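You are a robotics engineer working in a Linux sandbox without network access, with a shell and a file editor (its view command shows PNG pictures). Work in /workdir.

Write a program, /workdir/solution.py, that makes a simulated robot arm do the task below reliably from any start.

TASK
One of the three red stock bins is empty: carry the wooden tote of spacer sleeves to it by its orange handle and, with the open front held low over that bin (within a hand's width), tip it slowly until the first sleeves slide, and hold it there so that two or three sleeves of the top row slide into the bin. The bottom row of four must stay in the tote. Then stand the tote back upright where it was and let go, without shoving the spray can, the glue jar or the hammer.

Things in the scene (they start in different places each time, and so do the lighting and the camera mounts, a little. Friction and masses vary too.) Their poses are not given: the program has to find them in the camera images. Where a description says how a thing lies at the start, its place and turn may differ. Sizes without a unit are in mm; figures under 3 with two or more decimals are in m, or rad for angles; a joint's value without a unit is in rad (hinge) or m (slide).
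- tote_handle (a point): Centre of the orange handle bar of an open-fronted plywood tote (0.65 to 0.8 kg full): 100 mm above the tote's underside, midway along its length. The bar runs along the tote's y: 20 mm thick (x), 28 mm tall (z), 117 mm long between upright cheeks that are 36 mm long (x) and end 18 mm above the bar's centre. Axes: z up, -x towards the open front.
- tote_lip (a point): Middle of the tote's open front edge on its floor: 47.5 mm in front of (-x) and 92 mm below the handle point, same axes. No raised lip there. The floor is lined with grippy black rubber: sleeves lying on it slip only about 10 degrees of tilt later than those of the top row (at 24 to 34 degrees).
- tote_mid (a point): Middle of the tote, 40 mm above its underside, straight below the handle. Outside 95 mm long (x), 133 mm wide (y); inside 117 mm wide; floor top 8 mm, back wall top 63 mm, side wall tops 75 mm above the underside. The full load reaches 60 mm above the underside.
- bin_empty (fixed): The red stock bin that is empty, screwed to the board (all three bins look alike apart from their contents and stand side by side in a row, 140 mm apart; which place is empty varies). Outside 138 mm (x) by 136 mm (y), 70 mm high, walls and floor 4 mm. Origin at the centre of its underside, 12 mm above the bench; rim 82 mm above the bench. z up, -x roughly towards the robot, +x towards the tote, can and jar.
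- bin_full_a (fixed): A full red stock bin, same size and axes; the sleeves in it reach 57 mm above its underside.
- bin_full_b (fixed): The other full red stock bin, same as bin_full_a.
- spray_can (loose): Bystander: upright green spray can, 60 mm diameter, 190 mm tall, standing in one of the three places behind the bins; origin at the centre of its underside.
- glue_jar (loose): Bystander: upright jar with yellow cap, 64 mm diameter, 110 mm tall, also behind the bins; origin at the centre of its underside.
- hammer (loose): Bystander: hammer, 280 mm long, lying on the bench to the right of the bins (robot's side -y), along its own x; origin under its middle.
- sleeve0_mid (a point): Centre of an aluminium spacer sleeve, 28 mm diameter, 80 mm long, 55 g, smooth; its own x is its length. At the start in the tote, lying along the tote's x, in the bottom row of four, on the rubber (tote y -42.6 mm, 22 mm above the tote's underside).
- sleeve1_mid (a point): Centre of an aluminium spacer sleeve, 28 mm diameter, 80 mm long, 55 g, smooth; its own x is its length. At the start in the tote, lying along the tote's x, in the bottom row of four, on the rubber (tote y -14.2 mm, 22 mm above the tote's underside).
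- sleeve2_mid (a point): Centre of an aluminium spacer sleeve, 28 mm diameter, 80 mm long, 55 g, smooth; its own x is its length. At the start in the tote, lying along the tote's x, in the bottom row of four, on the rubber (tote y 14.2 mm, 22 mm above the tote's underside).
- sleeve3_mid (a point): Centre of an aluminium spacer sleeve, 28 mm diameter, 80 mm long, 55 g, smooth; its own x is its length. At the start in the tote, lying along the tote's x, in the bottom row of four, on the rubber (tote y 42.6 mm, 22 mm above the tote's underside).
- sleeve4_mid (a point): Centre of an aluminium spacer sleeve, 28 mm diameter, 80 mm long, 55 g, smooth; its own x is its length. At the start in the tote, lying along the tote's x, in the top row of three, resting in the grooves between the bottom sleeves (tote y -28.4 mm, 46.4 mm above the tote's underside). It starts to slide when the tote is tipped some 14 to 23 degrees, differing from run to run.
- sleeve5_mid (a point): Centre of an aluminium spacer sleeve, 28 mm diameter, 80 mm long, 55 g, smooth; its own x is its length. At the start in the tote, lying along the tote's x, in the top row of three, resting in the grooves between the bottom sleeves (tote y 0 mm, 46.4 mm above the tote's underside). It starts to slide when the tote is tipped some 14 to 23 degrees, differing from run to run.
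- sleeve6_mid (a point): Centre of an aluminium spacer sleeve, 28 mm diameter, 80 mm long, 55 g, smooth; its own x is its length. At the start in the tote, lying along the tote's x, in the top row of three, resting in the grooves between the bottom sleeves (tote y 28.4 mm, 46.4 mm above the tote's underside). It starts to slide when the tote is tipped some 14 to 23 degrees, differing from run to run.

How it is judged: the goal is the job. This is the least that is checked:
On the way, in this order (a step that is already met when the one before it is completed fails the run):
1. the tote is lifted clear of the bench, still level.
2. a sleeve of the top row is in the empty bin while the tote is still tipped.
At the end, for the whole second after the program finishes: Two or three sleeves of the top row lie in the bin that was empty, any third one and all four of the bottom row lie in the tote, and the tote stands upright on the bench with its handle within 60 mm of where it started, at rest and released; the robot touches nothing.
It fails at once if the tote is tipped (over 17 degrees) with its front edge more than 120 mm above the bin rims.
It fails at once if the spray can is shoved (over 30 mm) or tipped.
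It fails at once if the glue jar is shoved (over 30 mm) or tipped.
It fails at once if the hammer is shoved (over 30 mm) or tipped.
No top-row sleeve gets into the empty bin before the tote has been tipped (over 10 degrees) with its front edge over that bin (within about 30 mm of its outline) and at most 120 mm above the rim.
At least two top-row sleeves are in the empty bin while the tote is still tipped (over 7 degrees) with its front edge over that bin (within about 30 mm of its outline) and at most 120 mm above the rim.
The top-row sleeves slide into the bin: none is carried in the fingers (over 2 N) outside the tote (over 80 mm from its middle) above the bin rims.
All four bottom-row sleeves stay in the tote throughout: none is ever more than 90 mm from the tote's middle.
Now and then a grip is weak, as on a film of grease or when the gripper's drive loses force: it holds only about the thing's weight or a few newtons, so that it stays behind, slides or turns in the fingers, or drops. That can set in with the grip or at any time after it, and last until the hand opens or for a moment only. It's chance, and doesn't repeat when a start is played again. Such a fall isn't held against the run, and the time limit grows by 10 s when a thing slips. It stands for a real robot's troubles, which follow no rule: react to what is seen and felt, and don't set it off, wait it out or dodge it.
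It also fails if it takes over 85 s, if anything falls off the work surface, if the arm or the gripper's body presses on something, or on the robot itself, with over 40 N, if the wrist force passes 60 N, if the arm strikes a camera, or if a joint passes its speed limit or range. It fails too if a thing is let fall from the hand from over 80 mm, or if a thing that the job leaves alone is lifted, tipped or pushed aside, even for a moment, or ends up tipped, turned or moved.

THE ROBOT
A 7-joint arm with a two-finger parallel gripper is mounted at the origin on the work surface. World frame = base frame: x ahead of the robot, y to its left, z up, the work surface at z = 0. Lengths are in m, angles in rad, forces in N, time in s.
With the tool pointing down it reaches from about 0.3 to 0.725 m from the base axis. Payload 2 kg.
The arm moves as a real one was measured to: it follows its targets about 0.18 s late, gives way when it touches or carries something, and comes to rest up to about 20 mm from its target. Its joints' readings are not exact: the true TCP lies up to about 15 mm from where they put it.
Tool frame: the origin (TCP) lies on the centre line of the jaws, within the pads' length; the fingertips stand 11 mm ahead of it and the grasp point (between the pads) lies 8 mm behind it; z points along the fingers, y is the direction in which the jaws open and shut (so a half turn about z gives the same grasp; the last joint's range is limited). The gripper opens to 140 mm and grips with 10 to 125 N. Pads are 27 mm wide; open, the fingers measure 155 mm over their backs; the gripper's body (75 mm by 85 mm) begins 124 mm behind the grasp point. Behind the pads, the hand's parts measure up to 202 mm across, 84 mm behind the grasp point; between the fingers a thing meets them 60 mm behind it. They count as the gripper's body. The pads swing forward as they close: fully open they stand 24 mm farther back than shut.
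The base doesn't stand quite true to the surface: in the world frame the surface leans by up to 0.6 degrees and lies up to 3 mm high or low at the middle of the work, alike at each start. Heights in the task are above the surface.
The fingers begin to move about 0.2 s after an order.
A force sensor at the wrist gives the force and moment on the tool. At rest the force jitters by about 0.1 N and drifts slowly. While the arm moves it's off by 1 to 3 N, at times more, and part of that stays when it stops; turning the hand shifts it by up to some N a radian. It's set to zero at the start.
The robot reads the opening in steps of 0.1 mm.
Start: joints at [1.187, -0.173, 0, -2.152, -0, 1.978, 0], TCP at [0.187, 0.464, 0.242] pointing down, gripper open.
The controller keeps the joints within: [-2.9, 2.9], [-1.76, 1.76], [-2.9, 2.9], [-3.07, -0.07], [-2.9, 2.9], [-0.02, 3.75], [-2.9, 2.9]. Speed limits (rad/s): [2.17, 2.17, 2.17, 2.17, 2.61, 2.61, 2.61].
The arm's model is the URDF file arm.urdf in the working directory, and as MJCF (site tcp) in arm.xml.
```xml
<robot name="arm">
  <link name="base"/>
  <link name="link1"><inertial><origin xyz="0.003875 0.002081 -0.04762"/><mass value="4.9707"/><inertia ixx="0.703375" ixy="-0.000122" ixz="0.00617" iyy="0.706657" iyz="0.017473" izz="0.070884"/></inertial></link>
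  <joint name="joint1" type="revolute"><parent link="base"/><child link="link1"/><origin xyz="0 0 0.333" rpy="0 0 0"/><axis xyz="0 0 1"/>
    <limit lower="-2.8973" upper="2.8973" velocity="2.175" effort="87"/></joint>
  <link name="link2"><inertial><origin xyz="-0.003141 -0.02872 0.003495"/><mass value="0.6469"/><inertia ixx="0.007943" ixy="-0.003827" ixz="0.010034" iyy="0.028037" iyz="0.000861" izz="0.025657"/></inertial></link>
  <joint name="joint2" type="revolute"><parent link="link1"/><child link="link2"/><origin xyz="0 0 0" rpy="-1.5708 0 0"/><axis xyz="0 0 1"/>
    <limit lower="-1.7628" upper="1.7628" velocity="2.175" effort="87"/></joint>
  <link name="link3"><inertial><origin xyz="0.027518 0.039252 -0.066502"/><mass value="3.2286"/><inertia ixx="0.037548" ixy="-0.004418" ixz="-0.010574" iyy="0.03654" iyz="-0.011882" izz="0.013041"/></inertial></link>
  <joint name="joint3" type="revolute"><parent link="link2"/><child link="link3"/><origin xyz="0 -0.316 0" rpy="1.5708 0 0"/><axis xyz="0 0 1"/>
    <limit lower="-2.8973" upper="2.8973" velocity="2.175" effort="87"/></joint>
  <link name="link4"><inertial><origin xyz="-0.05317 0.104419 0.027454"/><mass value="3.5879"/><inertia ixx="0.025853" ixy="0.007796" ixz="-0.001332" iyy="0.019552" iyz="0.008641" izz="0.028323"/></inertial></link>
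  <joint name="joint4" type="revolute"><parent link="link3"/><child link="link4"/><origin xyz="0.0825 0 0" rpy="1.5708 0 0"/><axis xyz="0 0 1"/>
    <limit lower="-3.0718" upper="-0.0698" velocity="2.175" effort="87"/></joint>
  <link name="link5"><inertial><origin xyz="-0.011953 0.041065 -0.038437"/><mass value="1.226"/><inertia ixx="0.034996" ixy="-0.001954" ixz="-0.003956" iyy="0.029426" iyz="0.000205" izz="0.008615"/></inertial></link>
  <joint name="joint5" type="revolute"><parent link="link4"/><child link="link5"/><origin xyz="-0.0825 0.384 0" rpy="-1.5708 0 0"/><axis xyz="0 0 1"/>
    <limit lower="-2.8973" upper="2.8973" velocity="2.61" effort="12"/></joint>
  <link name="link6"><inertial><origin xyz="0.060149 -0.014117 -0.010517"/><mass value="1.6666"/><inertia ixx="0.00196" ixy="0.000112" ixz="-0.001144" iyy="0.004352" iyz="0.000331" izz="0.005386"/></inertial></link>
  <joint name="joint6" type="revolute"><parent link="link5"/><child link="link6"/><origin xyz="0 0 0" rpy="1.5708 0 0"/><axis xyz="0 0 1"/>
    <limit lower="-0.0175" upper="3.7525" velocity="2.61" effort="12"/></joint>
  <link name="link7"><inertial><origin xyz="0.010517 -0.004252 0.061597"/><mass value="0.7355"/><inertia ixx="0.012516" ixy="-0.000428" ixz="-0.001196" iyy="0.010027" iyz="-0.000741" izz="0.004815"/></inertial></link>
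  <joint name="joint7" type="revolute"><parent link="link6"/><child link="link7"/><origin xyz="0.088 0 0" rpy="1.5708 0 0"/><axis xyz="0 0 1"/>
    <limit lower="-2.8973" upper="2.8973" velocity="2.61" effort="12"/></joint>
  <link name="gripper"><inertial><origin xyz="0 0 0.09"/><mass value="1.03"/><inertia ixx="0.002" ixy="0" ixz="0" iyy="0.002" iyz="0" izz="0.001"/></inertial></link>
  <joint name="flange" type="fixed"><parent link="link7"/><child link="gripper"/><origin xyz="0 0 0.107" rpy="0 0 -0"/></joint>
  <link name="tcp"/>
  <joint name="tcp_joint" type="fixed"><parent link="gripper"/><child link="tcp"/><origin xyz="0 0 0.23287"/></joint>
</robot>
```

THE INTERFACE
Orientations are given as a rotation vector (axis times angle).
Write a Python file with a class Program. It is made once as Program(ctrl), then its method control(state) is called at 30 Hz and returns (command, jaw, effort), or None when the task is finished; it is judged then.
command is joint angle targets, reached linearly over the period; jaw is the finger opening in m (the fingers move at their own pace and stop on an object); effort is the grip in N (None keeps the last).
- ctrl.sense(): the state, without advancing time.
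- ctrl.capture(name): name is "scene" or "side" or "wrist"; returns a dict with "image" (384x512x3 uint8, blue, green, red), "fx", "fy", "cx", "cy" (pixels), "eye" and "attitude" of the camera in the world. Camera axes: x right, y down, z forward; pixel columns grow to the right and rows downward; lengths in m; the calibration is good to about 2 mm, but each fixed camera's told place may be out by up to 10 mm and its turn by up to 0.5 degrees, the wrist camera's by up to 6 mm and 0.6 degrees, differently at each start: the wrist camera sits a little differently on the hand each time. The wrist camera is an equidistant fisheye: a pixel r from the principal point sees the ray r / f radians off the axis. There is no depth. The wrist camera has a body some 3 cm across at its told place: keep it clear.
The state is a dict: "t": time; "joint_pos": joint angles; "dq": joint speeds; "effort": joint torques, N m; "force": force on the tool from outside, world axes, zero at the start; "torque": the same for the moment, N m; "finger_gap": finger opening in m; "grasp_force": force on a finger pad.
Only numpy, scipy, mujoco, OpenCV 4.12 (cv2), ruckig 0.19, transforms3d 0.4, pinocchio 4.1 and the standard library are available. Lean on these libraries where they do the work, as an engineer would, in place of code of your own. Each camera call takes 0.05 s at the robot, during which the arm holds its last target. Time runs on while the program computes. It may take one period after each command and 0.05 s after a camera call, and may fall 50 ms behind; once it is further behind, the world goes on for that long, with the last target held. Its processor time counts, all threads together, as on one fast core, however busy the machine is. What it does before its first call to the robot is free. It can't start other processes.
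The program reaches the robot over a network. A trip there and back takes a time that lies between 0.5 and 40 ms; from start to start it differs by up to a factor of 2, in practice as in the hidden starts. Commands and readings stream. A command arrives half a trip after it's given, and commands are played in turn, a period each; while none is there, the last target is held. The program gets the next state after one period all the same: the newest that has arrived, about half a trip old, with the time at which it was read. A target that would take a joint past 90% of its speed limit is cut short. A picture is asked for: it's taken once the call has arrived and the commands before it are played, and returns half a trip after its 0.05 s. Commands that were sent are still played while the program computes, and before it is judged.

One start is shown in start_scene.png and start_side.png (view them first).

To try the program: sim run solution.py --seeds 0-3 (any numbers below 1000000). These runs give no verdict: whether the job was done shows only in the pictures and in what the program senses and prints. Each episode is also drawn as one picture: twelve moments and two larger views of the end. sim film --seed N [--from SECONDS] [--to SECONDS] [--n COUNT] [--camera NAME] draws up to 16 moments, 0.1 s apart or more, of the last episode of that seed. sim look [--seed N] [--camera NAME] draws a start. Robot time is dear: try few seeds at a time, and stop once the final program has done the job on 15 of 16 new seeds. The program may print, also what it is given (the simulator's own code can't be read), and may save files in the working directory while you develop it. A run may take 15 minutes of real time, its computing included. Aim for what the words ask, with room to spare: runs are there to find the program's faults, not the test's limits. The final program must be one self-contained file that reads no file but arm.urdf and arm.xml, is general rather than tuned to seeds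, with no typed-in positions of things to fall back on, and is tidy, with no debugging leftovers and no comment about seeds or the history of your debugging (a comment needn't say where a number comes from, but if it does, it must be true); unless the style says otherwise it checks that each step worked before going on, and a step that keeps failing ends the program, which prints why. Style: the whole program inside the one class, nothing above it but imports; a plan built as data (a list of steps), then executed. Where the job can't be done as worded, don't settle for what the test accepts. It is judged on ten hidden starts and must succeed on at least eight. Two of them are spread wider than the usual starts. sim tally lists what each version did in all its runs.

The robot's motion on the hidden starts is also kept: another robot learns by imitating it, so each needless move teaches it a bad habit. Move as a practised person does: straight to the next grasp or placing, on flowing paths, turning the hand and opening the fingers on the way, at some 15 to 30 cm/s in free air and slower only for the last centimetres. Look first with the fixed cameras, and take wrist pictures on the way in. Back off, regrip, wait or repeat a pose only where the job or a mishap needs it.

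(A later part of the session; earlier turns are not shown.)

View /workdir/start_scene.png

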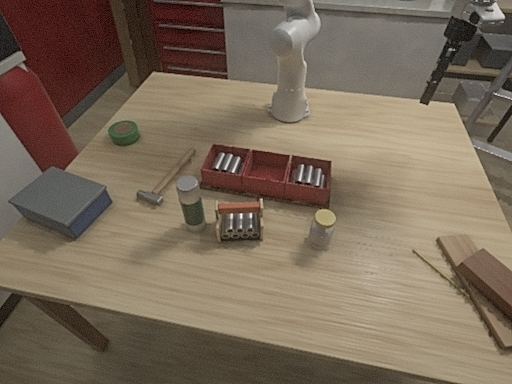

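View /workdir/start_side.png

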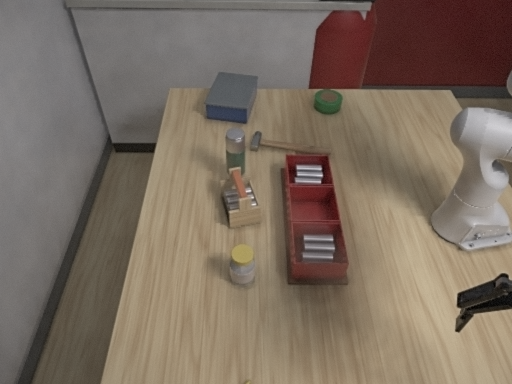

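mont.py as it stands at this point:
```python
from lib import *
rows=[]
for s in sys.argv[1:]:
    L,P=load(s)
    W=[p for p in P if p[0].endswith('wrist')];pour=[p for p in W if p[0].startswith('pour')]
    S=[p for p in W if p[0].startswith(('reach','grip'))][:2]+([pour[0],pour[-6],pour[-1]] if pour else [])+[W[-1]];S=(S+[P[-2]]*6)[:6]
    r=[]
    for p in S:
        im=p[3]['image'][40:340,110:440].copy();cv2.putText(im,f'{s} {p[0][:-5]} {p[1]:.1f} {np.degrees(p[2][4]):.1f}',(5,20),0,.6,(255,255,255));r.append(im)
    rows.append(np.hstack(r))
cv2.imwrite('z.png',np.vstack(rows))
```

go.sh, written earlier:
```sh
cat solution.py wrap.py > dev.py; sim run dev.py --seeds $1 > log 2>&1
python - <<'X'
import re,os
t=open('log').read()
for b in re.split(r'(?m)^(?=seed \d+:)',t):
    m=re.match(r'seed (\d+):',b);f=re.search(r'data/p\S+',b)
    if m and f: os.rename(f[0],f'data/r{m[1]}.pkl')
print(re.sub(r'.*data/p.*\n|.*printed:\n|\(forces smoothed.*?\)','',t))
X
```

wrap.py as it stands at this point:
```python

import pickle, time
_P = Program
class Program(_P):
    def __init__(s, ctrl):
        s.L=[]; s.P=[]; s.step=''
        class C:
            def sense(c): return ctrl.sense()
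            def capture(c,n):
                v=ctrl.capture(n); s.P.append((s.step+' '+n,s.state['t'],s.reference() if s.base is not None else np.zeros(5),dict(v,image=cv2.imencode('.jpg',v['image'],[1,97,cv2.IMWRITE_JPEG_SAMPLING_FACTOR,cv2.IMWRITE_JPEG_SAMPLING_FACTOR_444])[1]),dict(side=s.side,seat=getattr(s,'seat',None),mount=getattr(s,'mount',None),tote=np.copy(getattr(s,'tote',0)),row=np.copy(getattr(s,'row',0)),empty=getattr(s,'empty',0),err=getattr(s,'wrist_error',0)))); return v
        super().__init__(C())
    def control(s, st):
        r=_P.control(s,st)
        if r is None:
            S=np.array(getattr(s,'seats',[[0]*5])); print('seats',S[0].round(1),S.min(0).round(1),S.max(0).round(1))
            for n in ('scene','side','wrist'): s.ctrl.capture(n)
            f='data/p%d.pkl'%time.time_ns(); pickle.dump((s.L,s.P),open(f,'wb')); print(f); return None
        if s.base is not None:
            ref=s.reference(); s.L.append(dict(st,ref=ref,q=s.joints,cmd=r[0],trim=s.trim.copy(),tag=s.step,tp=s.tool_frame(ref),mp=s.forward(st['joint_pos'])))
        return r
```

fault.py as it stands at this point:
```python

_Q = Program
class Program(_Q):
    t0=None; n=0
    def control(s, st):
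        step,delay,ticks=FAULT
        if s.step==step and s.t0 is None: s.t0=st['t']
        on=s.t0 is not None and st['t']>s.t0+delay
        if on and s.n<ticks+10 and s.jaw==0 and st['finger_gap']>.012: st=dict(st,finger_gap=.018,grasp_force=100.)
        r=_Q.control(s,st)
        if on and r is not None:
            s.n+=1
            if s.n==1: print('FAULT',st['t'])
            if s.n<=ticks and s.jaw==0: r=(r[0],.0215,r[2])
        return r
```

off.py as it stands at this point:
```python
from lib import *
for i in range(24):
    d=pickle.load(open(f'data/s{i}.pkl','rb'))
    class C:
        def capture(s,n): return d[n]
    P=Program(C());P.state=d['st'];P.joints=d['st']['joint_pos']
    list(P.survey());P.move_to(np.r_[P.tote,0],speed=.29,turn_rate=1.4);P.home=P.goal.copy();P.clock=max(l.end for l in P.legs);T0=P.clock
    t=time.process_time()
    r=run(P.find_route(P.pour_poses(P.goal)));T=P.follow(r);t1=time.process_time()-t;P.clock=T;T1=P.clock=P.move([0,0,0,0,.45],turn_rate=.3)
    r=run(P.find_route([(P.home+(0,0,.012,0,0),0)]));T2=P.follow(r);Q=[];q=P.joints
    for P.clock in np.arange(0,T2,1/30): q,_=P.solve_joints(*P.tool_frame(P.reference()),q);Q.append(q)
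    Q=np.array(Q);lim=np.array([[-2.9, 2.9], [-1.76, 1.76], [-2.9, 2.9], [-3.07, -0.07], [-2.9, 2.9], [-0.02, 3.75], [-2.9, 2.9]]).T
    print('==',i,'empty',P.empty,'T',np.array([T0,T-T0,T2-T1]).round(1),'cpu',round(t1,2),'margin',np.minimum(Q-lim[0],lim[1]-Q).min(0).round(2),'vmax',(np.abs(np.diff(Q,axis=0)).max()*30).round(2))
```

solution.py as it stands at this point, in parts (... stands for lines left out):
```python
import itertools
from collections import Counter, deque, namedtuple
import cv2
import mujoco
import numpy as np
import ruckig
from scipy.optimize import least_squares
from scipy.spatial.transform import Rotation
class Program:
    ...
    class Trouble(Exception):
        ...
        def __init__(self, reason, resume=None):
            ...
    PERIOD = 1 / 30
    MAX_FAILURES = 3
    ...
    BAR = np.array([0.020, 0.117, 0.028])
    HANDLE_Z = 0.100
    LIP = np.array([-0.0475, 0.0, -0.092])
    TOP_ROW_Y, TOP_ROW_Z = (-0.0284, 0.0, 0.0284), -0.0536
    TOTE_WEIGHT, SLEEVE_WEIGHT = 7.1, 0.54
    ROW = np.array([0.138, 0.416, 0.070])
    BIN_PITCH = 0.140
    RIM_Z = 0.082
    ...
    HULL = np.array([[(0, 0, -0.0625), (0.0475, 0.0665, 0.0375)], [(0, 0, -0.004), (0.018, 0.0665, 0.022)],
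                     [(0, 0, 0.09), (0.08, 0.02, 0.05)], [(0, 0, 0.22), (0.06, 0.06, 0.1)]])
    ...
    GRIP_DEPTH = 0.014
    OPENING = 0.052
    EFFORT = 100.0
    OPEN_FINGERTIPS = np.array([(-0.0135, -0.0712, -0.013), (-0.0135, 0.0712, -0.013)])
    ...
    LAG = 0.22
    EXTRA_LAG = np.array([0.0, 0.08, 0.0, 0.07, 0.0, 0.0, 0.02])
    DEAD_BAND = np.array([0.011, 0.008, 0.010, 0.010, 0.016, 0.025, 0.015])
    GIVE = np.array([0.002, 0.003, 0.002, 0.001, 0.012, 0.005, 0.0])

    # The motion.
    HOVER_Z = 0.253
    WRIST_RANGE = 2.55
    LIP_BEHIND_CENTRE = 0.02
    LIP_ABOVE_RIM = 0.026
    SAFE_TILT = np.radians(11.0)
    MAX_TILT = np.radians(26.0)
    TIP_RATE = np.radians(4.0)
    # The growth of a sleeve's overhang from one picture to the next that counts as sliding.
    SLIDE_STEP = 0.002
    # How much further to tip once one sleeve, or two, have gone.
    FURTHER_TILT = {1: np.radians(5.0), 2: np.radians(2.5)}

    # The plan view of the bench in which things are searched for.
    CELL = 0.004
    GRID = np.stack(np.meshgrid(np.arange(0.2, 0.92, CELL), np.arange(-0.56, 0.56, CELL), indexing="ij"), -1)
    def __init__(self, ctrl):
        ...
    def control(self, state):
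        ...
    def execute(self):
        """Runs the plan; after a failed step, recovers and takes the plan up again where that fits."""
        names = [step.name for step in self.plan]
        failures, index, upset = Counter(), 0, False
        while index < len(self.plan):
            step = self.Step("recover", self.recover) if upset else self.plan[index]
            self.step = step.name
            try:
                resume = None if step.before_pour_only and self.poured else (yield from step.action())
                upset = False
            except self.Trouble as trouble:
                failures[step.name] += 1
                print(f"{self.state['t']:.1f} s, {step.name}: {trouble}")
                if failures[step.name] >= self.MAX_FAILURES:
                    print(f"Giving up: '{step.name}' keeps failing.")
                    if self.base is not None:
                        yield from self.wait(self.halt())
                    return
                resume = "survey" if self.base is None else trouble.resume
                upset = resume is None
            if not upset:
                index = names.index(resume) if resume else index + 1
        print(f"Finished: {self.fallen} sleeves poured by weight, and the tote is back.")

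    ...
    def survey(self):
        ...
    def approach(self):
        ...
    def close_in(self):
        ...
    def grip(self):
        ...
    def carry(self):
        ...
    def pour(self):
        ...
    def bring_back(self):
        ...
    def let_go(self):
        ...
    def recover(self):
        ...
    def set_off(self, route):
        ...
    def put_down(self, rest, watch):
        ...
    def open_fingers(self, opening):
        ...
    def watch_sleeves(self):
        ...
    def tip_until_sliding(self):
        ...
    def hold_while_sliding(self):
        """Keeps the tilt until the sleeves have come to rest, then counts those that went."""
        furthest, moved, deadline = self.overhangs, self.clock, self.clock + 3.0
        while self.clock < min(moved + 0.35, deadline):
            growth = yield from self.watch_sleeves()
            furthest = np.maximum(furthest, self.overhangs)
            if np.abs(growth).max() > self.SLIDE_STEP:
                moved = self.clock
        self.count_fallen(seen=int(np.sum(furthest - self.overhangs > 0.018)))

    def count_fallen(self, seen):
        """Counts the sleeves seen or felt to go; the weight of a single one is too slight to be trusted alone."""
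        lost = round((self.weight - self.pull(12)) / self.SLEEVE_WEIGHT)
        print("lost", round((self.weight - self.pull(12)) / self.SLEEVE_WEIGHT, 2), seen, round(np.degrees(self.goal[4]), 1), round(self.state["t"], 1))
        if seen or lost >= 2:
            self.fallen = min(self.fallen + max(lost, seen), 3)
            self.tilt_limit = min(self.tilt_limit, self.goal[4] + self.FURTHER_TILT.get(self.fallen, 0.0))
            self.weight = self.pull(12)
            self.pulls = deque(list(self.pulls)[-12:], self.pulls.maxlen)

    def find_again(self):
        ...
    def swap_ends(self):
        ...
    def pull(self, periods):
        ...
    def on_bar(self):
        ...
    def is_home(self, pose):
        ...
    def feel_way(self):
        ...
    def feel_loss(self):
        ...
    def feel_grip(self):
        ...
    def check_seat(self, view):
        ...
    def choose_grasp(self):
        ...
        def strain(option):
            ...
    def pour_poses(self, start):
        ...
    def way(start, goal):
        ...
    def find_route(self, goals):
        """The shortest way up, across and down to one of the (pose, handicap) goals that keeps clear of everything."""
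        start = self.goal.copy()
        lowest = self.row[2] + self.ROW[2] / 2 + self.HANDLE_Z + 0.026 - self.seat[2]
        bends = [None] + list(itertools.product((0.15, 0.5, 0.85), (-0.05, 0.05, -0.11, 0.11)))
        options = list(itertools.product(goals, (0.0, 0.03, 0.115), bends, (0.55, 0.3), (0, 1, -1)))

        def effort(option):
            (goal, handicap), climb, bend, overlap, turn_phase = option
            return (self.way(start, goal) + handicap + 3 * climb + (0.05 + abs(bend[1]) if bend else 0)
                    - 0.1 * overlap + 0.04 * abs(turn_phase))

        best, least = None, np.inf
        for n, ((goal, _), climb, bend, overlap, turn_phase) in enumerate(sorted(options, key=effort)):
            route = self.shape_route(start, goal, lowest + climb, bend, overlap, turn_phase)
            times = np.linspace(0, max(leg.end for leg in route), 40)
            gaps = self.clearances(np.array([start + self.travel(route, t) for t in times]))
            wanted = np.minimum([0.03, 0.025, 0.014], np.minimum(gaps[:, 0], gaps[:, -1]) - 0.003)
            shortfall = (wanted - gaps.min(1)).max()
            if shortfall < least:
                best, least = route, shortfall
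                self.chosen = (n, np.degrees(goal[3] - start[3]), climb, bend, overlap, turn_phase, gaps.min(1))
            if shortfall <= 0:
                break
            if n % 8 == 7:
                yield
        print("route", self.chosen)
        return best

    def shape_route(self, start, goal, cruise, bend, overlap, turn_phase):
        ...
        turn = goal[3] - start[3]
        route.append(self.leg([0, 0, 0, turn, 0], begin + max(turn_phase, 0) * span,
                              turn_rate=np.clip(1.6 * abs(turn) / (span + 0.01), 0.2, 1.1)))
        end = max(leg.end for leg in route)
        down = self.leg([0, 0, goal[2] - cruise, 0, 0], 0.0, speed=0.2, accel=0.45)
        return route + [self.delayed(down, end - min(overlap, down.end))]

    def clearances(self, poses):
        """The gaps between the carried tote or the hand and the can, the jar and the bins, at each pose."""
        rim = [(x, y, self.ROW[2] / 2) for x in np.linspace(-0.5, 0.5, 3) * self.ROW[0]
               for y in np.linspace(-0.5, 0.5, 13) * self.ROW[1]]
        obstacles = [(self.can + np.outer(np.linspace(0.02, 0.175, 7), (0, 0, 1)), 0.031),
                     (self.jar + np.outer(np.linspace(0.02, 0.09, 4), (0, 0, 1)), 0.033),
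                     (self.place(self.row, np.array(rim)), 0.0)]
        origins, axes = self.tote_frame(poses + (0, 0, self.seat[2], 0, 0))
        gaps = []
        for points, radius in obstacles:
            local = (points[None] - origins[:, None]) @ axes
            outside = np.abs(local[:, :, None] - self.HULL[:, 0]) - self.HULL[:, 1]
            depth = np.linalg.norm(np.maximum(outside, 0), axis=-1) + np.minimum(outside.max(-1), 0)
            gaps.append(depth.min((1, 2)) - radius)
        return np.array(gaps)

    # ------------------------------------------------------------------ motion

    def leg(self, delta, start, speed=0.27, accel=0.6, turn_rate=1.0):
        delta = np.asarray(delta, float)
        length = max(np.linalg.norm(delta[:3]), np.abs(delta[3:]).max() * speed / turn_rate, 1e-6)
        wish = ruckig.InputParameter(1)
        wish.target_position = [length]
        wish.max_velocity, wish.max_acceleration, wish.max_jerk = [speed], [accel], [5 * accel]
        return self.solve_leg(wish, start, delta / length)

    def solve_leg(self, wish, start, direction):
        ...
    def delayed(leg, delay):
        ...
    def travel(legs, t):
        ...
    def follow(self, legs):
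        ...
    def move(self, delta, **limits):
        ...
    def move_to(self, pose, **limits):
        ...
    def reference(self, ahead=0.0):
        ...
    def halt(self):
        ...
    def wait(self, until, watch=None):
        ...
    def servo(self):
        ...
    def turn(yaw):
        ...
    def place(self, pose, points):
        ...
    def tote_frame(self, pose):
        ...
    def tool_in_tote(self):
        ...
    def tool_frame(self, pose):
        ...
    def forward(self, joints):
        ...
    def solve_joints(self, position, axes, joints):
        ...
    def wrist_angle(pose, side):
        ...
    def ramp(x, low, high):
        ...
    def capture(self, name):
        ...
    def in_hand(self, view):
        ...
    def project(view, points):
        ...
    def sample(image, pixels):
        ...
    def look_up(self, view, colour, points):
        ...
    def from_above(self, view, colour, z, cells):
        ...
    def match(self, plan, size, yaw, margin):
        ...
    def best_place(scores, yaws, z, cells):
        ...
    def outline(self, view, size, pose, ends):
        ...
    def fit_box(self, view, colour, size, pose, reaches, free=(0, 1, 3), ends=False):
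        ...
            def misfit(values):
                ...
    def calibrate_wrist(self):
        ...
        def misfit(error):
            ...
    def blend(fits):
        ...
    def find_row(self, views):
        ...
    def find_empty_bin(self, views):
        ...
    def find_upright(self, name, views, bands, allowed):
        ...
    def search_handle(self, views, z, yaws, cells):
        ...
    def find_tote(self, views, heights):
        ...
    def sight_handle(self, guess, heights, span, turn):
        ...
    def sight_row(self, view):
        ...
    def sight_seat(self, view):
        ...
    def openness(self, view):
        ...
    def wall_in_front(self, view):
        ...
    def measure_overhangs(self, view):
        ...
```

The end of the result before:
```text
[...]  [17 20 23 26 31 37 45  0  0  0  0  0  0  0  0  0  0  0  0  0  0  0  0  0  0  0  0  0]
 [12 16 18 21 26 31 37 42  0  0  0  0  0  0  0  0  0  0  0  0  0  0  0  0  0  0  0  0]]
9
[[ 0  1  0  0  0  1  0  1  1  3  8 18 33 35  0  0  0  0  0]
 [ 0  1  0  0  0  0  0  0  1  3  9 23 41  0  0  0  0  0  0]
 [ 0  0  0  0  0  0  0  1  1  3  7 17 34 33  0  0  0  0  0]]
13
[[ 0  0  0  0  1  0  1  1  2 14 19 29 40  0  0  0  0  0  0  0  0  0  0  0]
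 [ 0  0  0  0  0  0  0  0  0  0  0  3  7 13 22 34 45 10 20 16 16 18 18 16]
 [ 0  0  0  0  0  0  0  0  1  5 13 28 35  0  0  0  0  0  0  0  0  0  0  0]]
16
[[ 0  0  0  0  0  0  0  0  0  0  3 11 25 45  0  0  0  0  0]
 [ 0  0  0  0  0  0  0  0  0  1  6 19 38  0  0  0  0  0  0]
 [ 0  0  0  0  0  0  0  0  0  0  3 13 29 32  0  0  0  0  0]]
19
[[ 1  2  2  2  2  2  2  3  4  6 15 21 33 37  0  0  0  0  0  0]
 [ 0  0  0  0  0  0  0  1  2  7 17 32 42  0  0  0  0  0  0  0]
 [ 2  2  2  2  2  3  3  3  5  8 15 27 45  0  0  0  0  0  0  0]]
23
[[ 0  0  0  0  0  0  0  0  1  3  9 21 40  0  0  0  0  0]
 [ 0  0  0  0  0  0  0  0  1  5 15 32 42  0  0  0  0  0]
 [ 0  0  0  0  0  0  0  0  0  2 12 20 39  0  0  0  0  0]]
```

```bash
cd /workdir; python - <<'E'
import re
s=open('solution.py').read()
def between(a,b,new):
    global s
    i=s.index(a);j=s.index(b,i) if b else len(s);s=s[:i]+new+s[j:]
def rep(a,b):
    global s
    assert s.count(a)==1,a;s=s.replace(a,b)
between('        bends = [None]','    def clearances','''        bends = [None] + list(itertools.product((0.15, 0.5, 0.85), (-0.05, 0.05, -0.11, 0.11), (None, 0.0, 1.0)))
        options = itertools.product(goals, (0.0, 0.03, 0.115), bends, (0.55, 0.3))

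        def effort(option):
            (goal, handicap), climb, bend, overlap = option
            detour = 0.05 + abs(bend[1]) + 0.04 * (bend[2] is not None) if bend else 0.0
            return self.way(start, goal) + handicap + 3 * climb + detour - 0.1 * overlap

        best, least = None, np.inf
        for n, ((goal, _), climb, bend, overlap) in enumerate(sorted(options, key=effort)):
            route = self.shape_route(start, goal, lowest + climb, bend, overlap)
            times = np.linspace(0, max(leg.end for leg in route), 40)
            gaps = self.clearances(np.array([start + self.travel(route, t) for t in times]))
            wanted = np.minimum(self.WANTED_GAPS, np.minimum(gaps[:, 0], gaps[:, -1]) - 0.003)
            shortfall = (wanted - gaps.min(1)).max()
            if shortfall < least:
                best, least = route, shortfall
            if shortfall <= 0:
                break
            if n % 12 == 11:
                yield
        return best

    def shape_route(self, start, goal, cruise, bend, overlap):
        """Legs that overlap by some seconds: up and level, across while turning, and down.

        A bend is (share of the way, offset to the side, share of the turn before it or None for an even turn).
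        """
        across = (goal - start) * (1, 1, 0, 1, 0)
        if self.way(start, goal) < 0.02 and goal[2] < start[2] + 0.005:
            return [self.leg(goal - start, 0.0, speed=0.2, turn_rate=0.45)]
        cruise = max(cruise, start[2], goal[2])
        parts = [across]
        if bend:
            share, offset, turned = bend
            sideways = np.array([-across[1], across[0]]) / (np.linalg.norm(across[:2]) + 1e-9)
            first = np.r_[share * across[:2] + offset * sideways, 0, across[3] * (share if turned is None else turned), 0]
            parts = [first, across - first]
        route = [self.leg([0, 0, cruise - start[2], 0, -start[4]], 0.0, speed=0.2, accel=0.5, turn_rate=0.45)]
        begin = max(route[0].end - overlap, 0.0)
        for part in parts:
            route.append(self.leg(part, begin))
            begin = max(begin, route[-1].end - 0.55)
        down = self.leg([0, 0, goal[2] - cruise, 0, 0], 0.0, speed=0.2, accel=0.45)
        return route + [self.delayed(down, max(leg.end for leg in route) - min(overlap, down.end))]

''')
rep('accel=0.6, turn_rate=1.0)','accel=0.6, turn_rate=1.2)')
rep('    WRIST_RANGE = 2.55\n','    WRIST_RANGE = 2.55\n    WANTED_GAPS = (0.03, 0.025, 0.014)  # to the can, the jar and the bins\n')
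between('        furthest, moved, deadline','    def count_fallen','''        gone, moved, deadline = np.zeros(3, bool), self.clock, self.clock + 3.0
        while self.clock < min(moved + 0.35, deadline):
            growth = yield from self.watch_sleeves()
            if self.fallen + gone.sum() < 3 and np.abs(growth).max() > self.SLIDE_STEP:
                moved = self.clock
            gone |= growth < -0.018
        self.count_fallen(seen=int(gone.sum()))

''')
s=re.sub(r'\n *print\("(front|lost|row|handle|wrist error)".*','',s)
s=re.sub(r'\n *self\.(seats|contrast|step) = .*','',s)
rep('TIP_RATE = np.radians(4.0)','TIP_RATE = np.radians(4.5)')
rep('sleeves poured by weight, and','sleeves are poured and')
open('solution.py','w').write(s)
w=open('wrap.py').read()
w=w.replace("        super().__init__(C())\n","""        super().__init__(C())
        def tag(st):
            def f():
                s.step=st.name
                return (yield from st.action())
            return st._replace(action=f)
        s.plan=[tag(x) for x in s.plan]; s.seats=[]
    def recover(s):
        s.step='recover'; r=yield from _P.recover(s); print('  resume',r); return r
    def sight_seat(s,v): _P.sight_seat(s,v); s.seats.append(np.r_[s.seat*1e3])
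    def sight_row(s,v): r=_P.sight_row(s,v); print('row',round(r[0]*1e3,1)); return r
    def count_fallen(s,seen): print('lost',round((s.weight-s.pull(12))/.54,2),seen,round(np.degrees(s.goal[4]),1),round(s.state['t'],1)); _P.count_fallen(s,seen)
    def sight_handle(s,g,*a,**k): p=yield from _P.sight_handle(s,g,*a,**k); print('handle',p.round(3),((p-g)*1e3).round()); return p
""").replace("getattr(s,'seats',[[0]*5])","s.seats or [[0]*4]")
open('wrap.py','w').write(w)
f=open('fault.py').read().replace("        r=_Q.control","        if on and ticks<0 and not hasattr(s,'done'):\n            st=dict(st,grasp_force=5.)\n            if s.jaw>0: s.done=1\n        r=_Q.control")
open('fault.py','w').write(f)
o=open('off.py').read().replace("    list(P.survey())","""    def sr(*a,f=P.shape_route): P.last=a[2:];P.n=getattr(P,'n',0)+1;return f(*a)
    P.shape_route=sr
    list(P.survey())""").replace("T=P.follow(r);","T=P.follow(r);A=P.last;").replace("'vmax'","round(A[0],2),A[1:],round(P.last[0],2),P.last[1:],P.n,'vmax'")
open('off.py','w').write(o)
E
python off.py; bash go.sh 0 "('pour',2.0,-100)"; bash go.sh 20 "('carry',0.9,-100)"; bash go.sh 1; python mont.py 0 20 1
```

View /workdir/z.png

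```text
== 0 empty 0 T [2.8 2.7 3.7] cpu 0.02 margin [1.71 1.38 2.72 0.62 2.47 1.5  0.91] 0.21 (None, 0.55) 0.21 (None, 0.55) 2 vmax 1.49
== 1 empty 1 T [2.8 3.  4. ] cpu 0.02 margin [1.71 1.42 2.66 0.6  2.49 1.48 0.75] 0.21 (None, 0.55) 0.21 (None, 0.55) 2 vmax 1.33
== 2 empty 1 T [3.6 3.3 4.4] cpu 0.05 margin [1.71 1.29 2.55 0.52 2.56 1.48 0.25] 0.21 ((0.5, 0.05, None), 0.55) 0.21 ((0.5, -0.05, None), 0.55) 14 vmax 1.67
== 3 empty -1 T [2.9 2.9 3.7] cpu 0.03 margin [1.71 1.43 2.71 0.59 2.37 1.47 2.32] 0.24 (None, 0.55) 0.24 (None, 0.55) 6 vmax 0.76
== 4 empty 0 T [2.7 2.5 3.3] cpu 0.02 margin [1.71 1.3  2.74 0.55 2.42 1.53 2.56] 0.24 (None, 0.55) 0.24 (None, 0.55) 6 vmax 1.05
== 5 empty -1 T [2.8 2.  3. ] cpu 0.01 margin [1.71 1.41 2.72 0.61 2.47 1.48 2.37] 0.21 (None, 0.55) 0.21 (None, 0.55) 2 vmax 0.93
== 6 empty -1 T [2.7 3.1 4. ] cpu 0.14 margin [1.71 1.19 2.7  0.78 2.51 1.56 1.09] 0.21 ((0.15, -0.11, None), 0.55) 0.21 ((0.5, 0.11, None), 0.55) 63 vmax 1.54
== 7 empty 0 T [3.  2.3 3.4] cpu 0.02 margin [1.71 1.29 2.69 0.72 2.38 1.51 1.67] 0.21 (None, 0.55) 0.21 (None, 0.55) 2 vmax 1.5
== 8 empty 0 T [3.3 2.1 3.1] cpu 0.01 margin [1.71 1.25 2.69 0.64 2.4  1.5  2.54] 0.21 (None, 0.55) 0.21 (None, 0.55) 2 vmax 1.02
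== 9 empty -1 T [3.5 2.1 3.2] cpu 0.02 margin [1.71 1.27 2.62 0.46 2.48 1.45 2.27] 0.21 (None, 0.55) 0.21 (None, 0.55) 2 vmax 0.69
== 10 empty 1 T [2.6 1.7 2.7] cpu 0.01 margin [1.71 1.27 2.73 0.46 2.51 1.12 1.6 ] 0.21 (None, 0.55) 0.21 (None, 0.55) 2 vmax 0.88
== 11 empty 1 T [2.7 1.9 2.9] cpu 0.01 margin [1.71 1.16 2.74 0.23 2.77 1.07 1.06] 0.21 (None, 0.55) 0.21 (None, 0.55) 2 vmax 0.76
== 12 empty 0 T [3.2 2.2 3.2] cpu 0.02 margin [1.71 1.35 2.66 0.64 2.41 1.49 1.78] 0.21 (None, 0.55) 0.21 (None, 0.55) 2 vmax 1.5
== 13 empty 0 T [2.2 2.5 3.6] cpu 0.01 margin [1.71 1.4  2.75 0.78 2.43 1.51 1.86] 0.21 (None, 0.55) 0.21 (None, 0.55) 2 vmax 0.92
== 14 empty 1 T [2.8 2.4 3.4] cpu 0.02 margin [1.71 1.34 2.73 0.63 2.37 1.51 2.38] 0.21 (None, 0.55) 0.21 (None, 0.55) 2 vmax 0.63
== 15 empty 0 T [3.3 2.6 3.3] cpu 0.03 margin [1.71 1.34 2.67 0.61 2.43 1.48 2.44] 0.24 (None, 0.55) 0.24 (None, 0.55) 6 vmax 0.89
== 16 empty 0 T [2.9 2.1 3.2] cpu 0.02 margin [1.71 1.41 2.73 0.6  2.43 1.47 1.78] 0.21 (None, 0.55) 0.21 (None, 0.55) 2 vmax 1.01
== 17 empty 1 T [2.7 2.  3.1] cpu 0.01 margin [1.71 1.36 2.73 0.58 2.42 1.51 2.59] 0.21 (None, 0.55) 0.21 (None, 0.55) 2 vmax 0.97
== 18 empty 0 T [3.4 2.5 3.6] cpu 0.02 margin [1.71 1.25 2.71 0.62 2.39 1.5  1.96] 0.21 (None, 0.55) 0.21 (None, 0.55) 2 vmax 0.79
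== 19 empty 0 T [2.3 2.4 3.4] cpu 0.01 margin [1.71 1.44 2.73 0.73 2.44 1.49 1.97] 0.21 (None, 0.55) 0.21 (None, 0.55) 2 vmax 0.9
== 20 empty -1 T [2.3 3.5 4.5] cpu 0.03 margin [1.71 1.39 2.74 0.65 2.51 1.51 0.77] 0.21 ((0.5, -0.05, None), 0.55) 0.21 ((0.15, 0.05, None), 0.55) 11 vmax 1.41
== 21 empty 0 T [3.  2.1 3.1] cpu 0.01 margin [1.71 1.4  2.68 0.6  2.47 1.48 1.98] 0.21 (None, 0.55) 0.21 (None, 0.55) 2 vmax 1.18
== 22 empty 1 T [3.  2.2 3.2] cpu 0.01 margin [1.71 1.24 2.7  0.62 2.46 1.53 1.81] 0.21 (None, 0.55) 0.21 (None, 0.55) 2 vmax 1.16
== 23 empty 0 T [2.8 2.9 3.6] cpu 0.02 margin [1.71 1.26 2.72 0.63 2.47 1.53 1.22] 0.24 (None, 0.55) 0.24 (None, 0.55) 7 vmax 1.51
seed 0: ran (26.46 s, 0.12 s of it while the program computed)
  peaks : {'wrist_N': 9.31, 'joint_speed': 0.58}
    handle [ 0.644  0.094  0.113 -0.198] [18. -7. 13. 64.]
    row 0.0
    FAULT 9.7833
    9.8 s, pour: the grip has gone weak
      resume grip
    row 0.0
    lost -0.28 0 11.0 16.0
    lost 3.03 3 15.2 19.4
    handle [ 0.645  0.091  0.111 -0.195] [ 1. -3. -2.  3.]
    Finished: 3 sleeves are poured and the tote is back.
    seats [ -0.5  -1.1  -5.2 -14.2] [ -0.5  -1.2  -6.  -15.9] [ 1.8 -0.6  5.7 40.6]
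seed 0 drawn, picture: /workdir/pics/film_46_0.png
1 run

seed 20: ran (27.54 s, 0.14 s of it while the program computed)
  peaks : {'wrist_N': 8.84, 'joint_speed': 0.58}
    handle [0.581 0.27  0.114 4.166] [ 9.  0. 14. 39.]
    FAULT 5.4667
    5.5 s, carry: the grip has gone weak
      resume grip
    row -14.7
    lost 0.56 0 11.7 16.0
    lost 2.74 3 15.9 19.5
    handle [0.584 0.268 0.113 4.152] [  3.  -3.  -1. -14.]
    Finished: 3 sleeves are poured and the tote is back.
    seats [ 0.9 -2.3 -4.   6.4] [ 0.5 -2.6 -4.3  5. ] [ 1.3  0.1  9.7 13.1]
seed 20 drawn, picture: /workdir/pics/film_47_20.png
1 run

seed 1: ran (22.49 s, 0.19 s of it while the program computed)
  peaks : {'wrist_N': 9.08, 'joint_speed': 0.52}
    handle [0.625 0.051 0.112 0.671] [ 9. -6. 12. 36.]
    row 0.0
    lost 2.64 3 20.6 14.8
    handle [0.625 0.052 0.112 0.686] [ 0.  1. -1. 15.]
    Finished: 3 sleeves are poured and the tote is back.
    seats [-0.3  3.  -3.6 24.2] [-0.4  2.6 -7.2  6.4] [ 0.2  3.1 -3.5 25.1]
seed 1 drawn, picture: /workdir/pics/film_48_1.png
1 run
```

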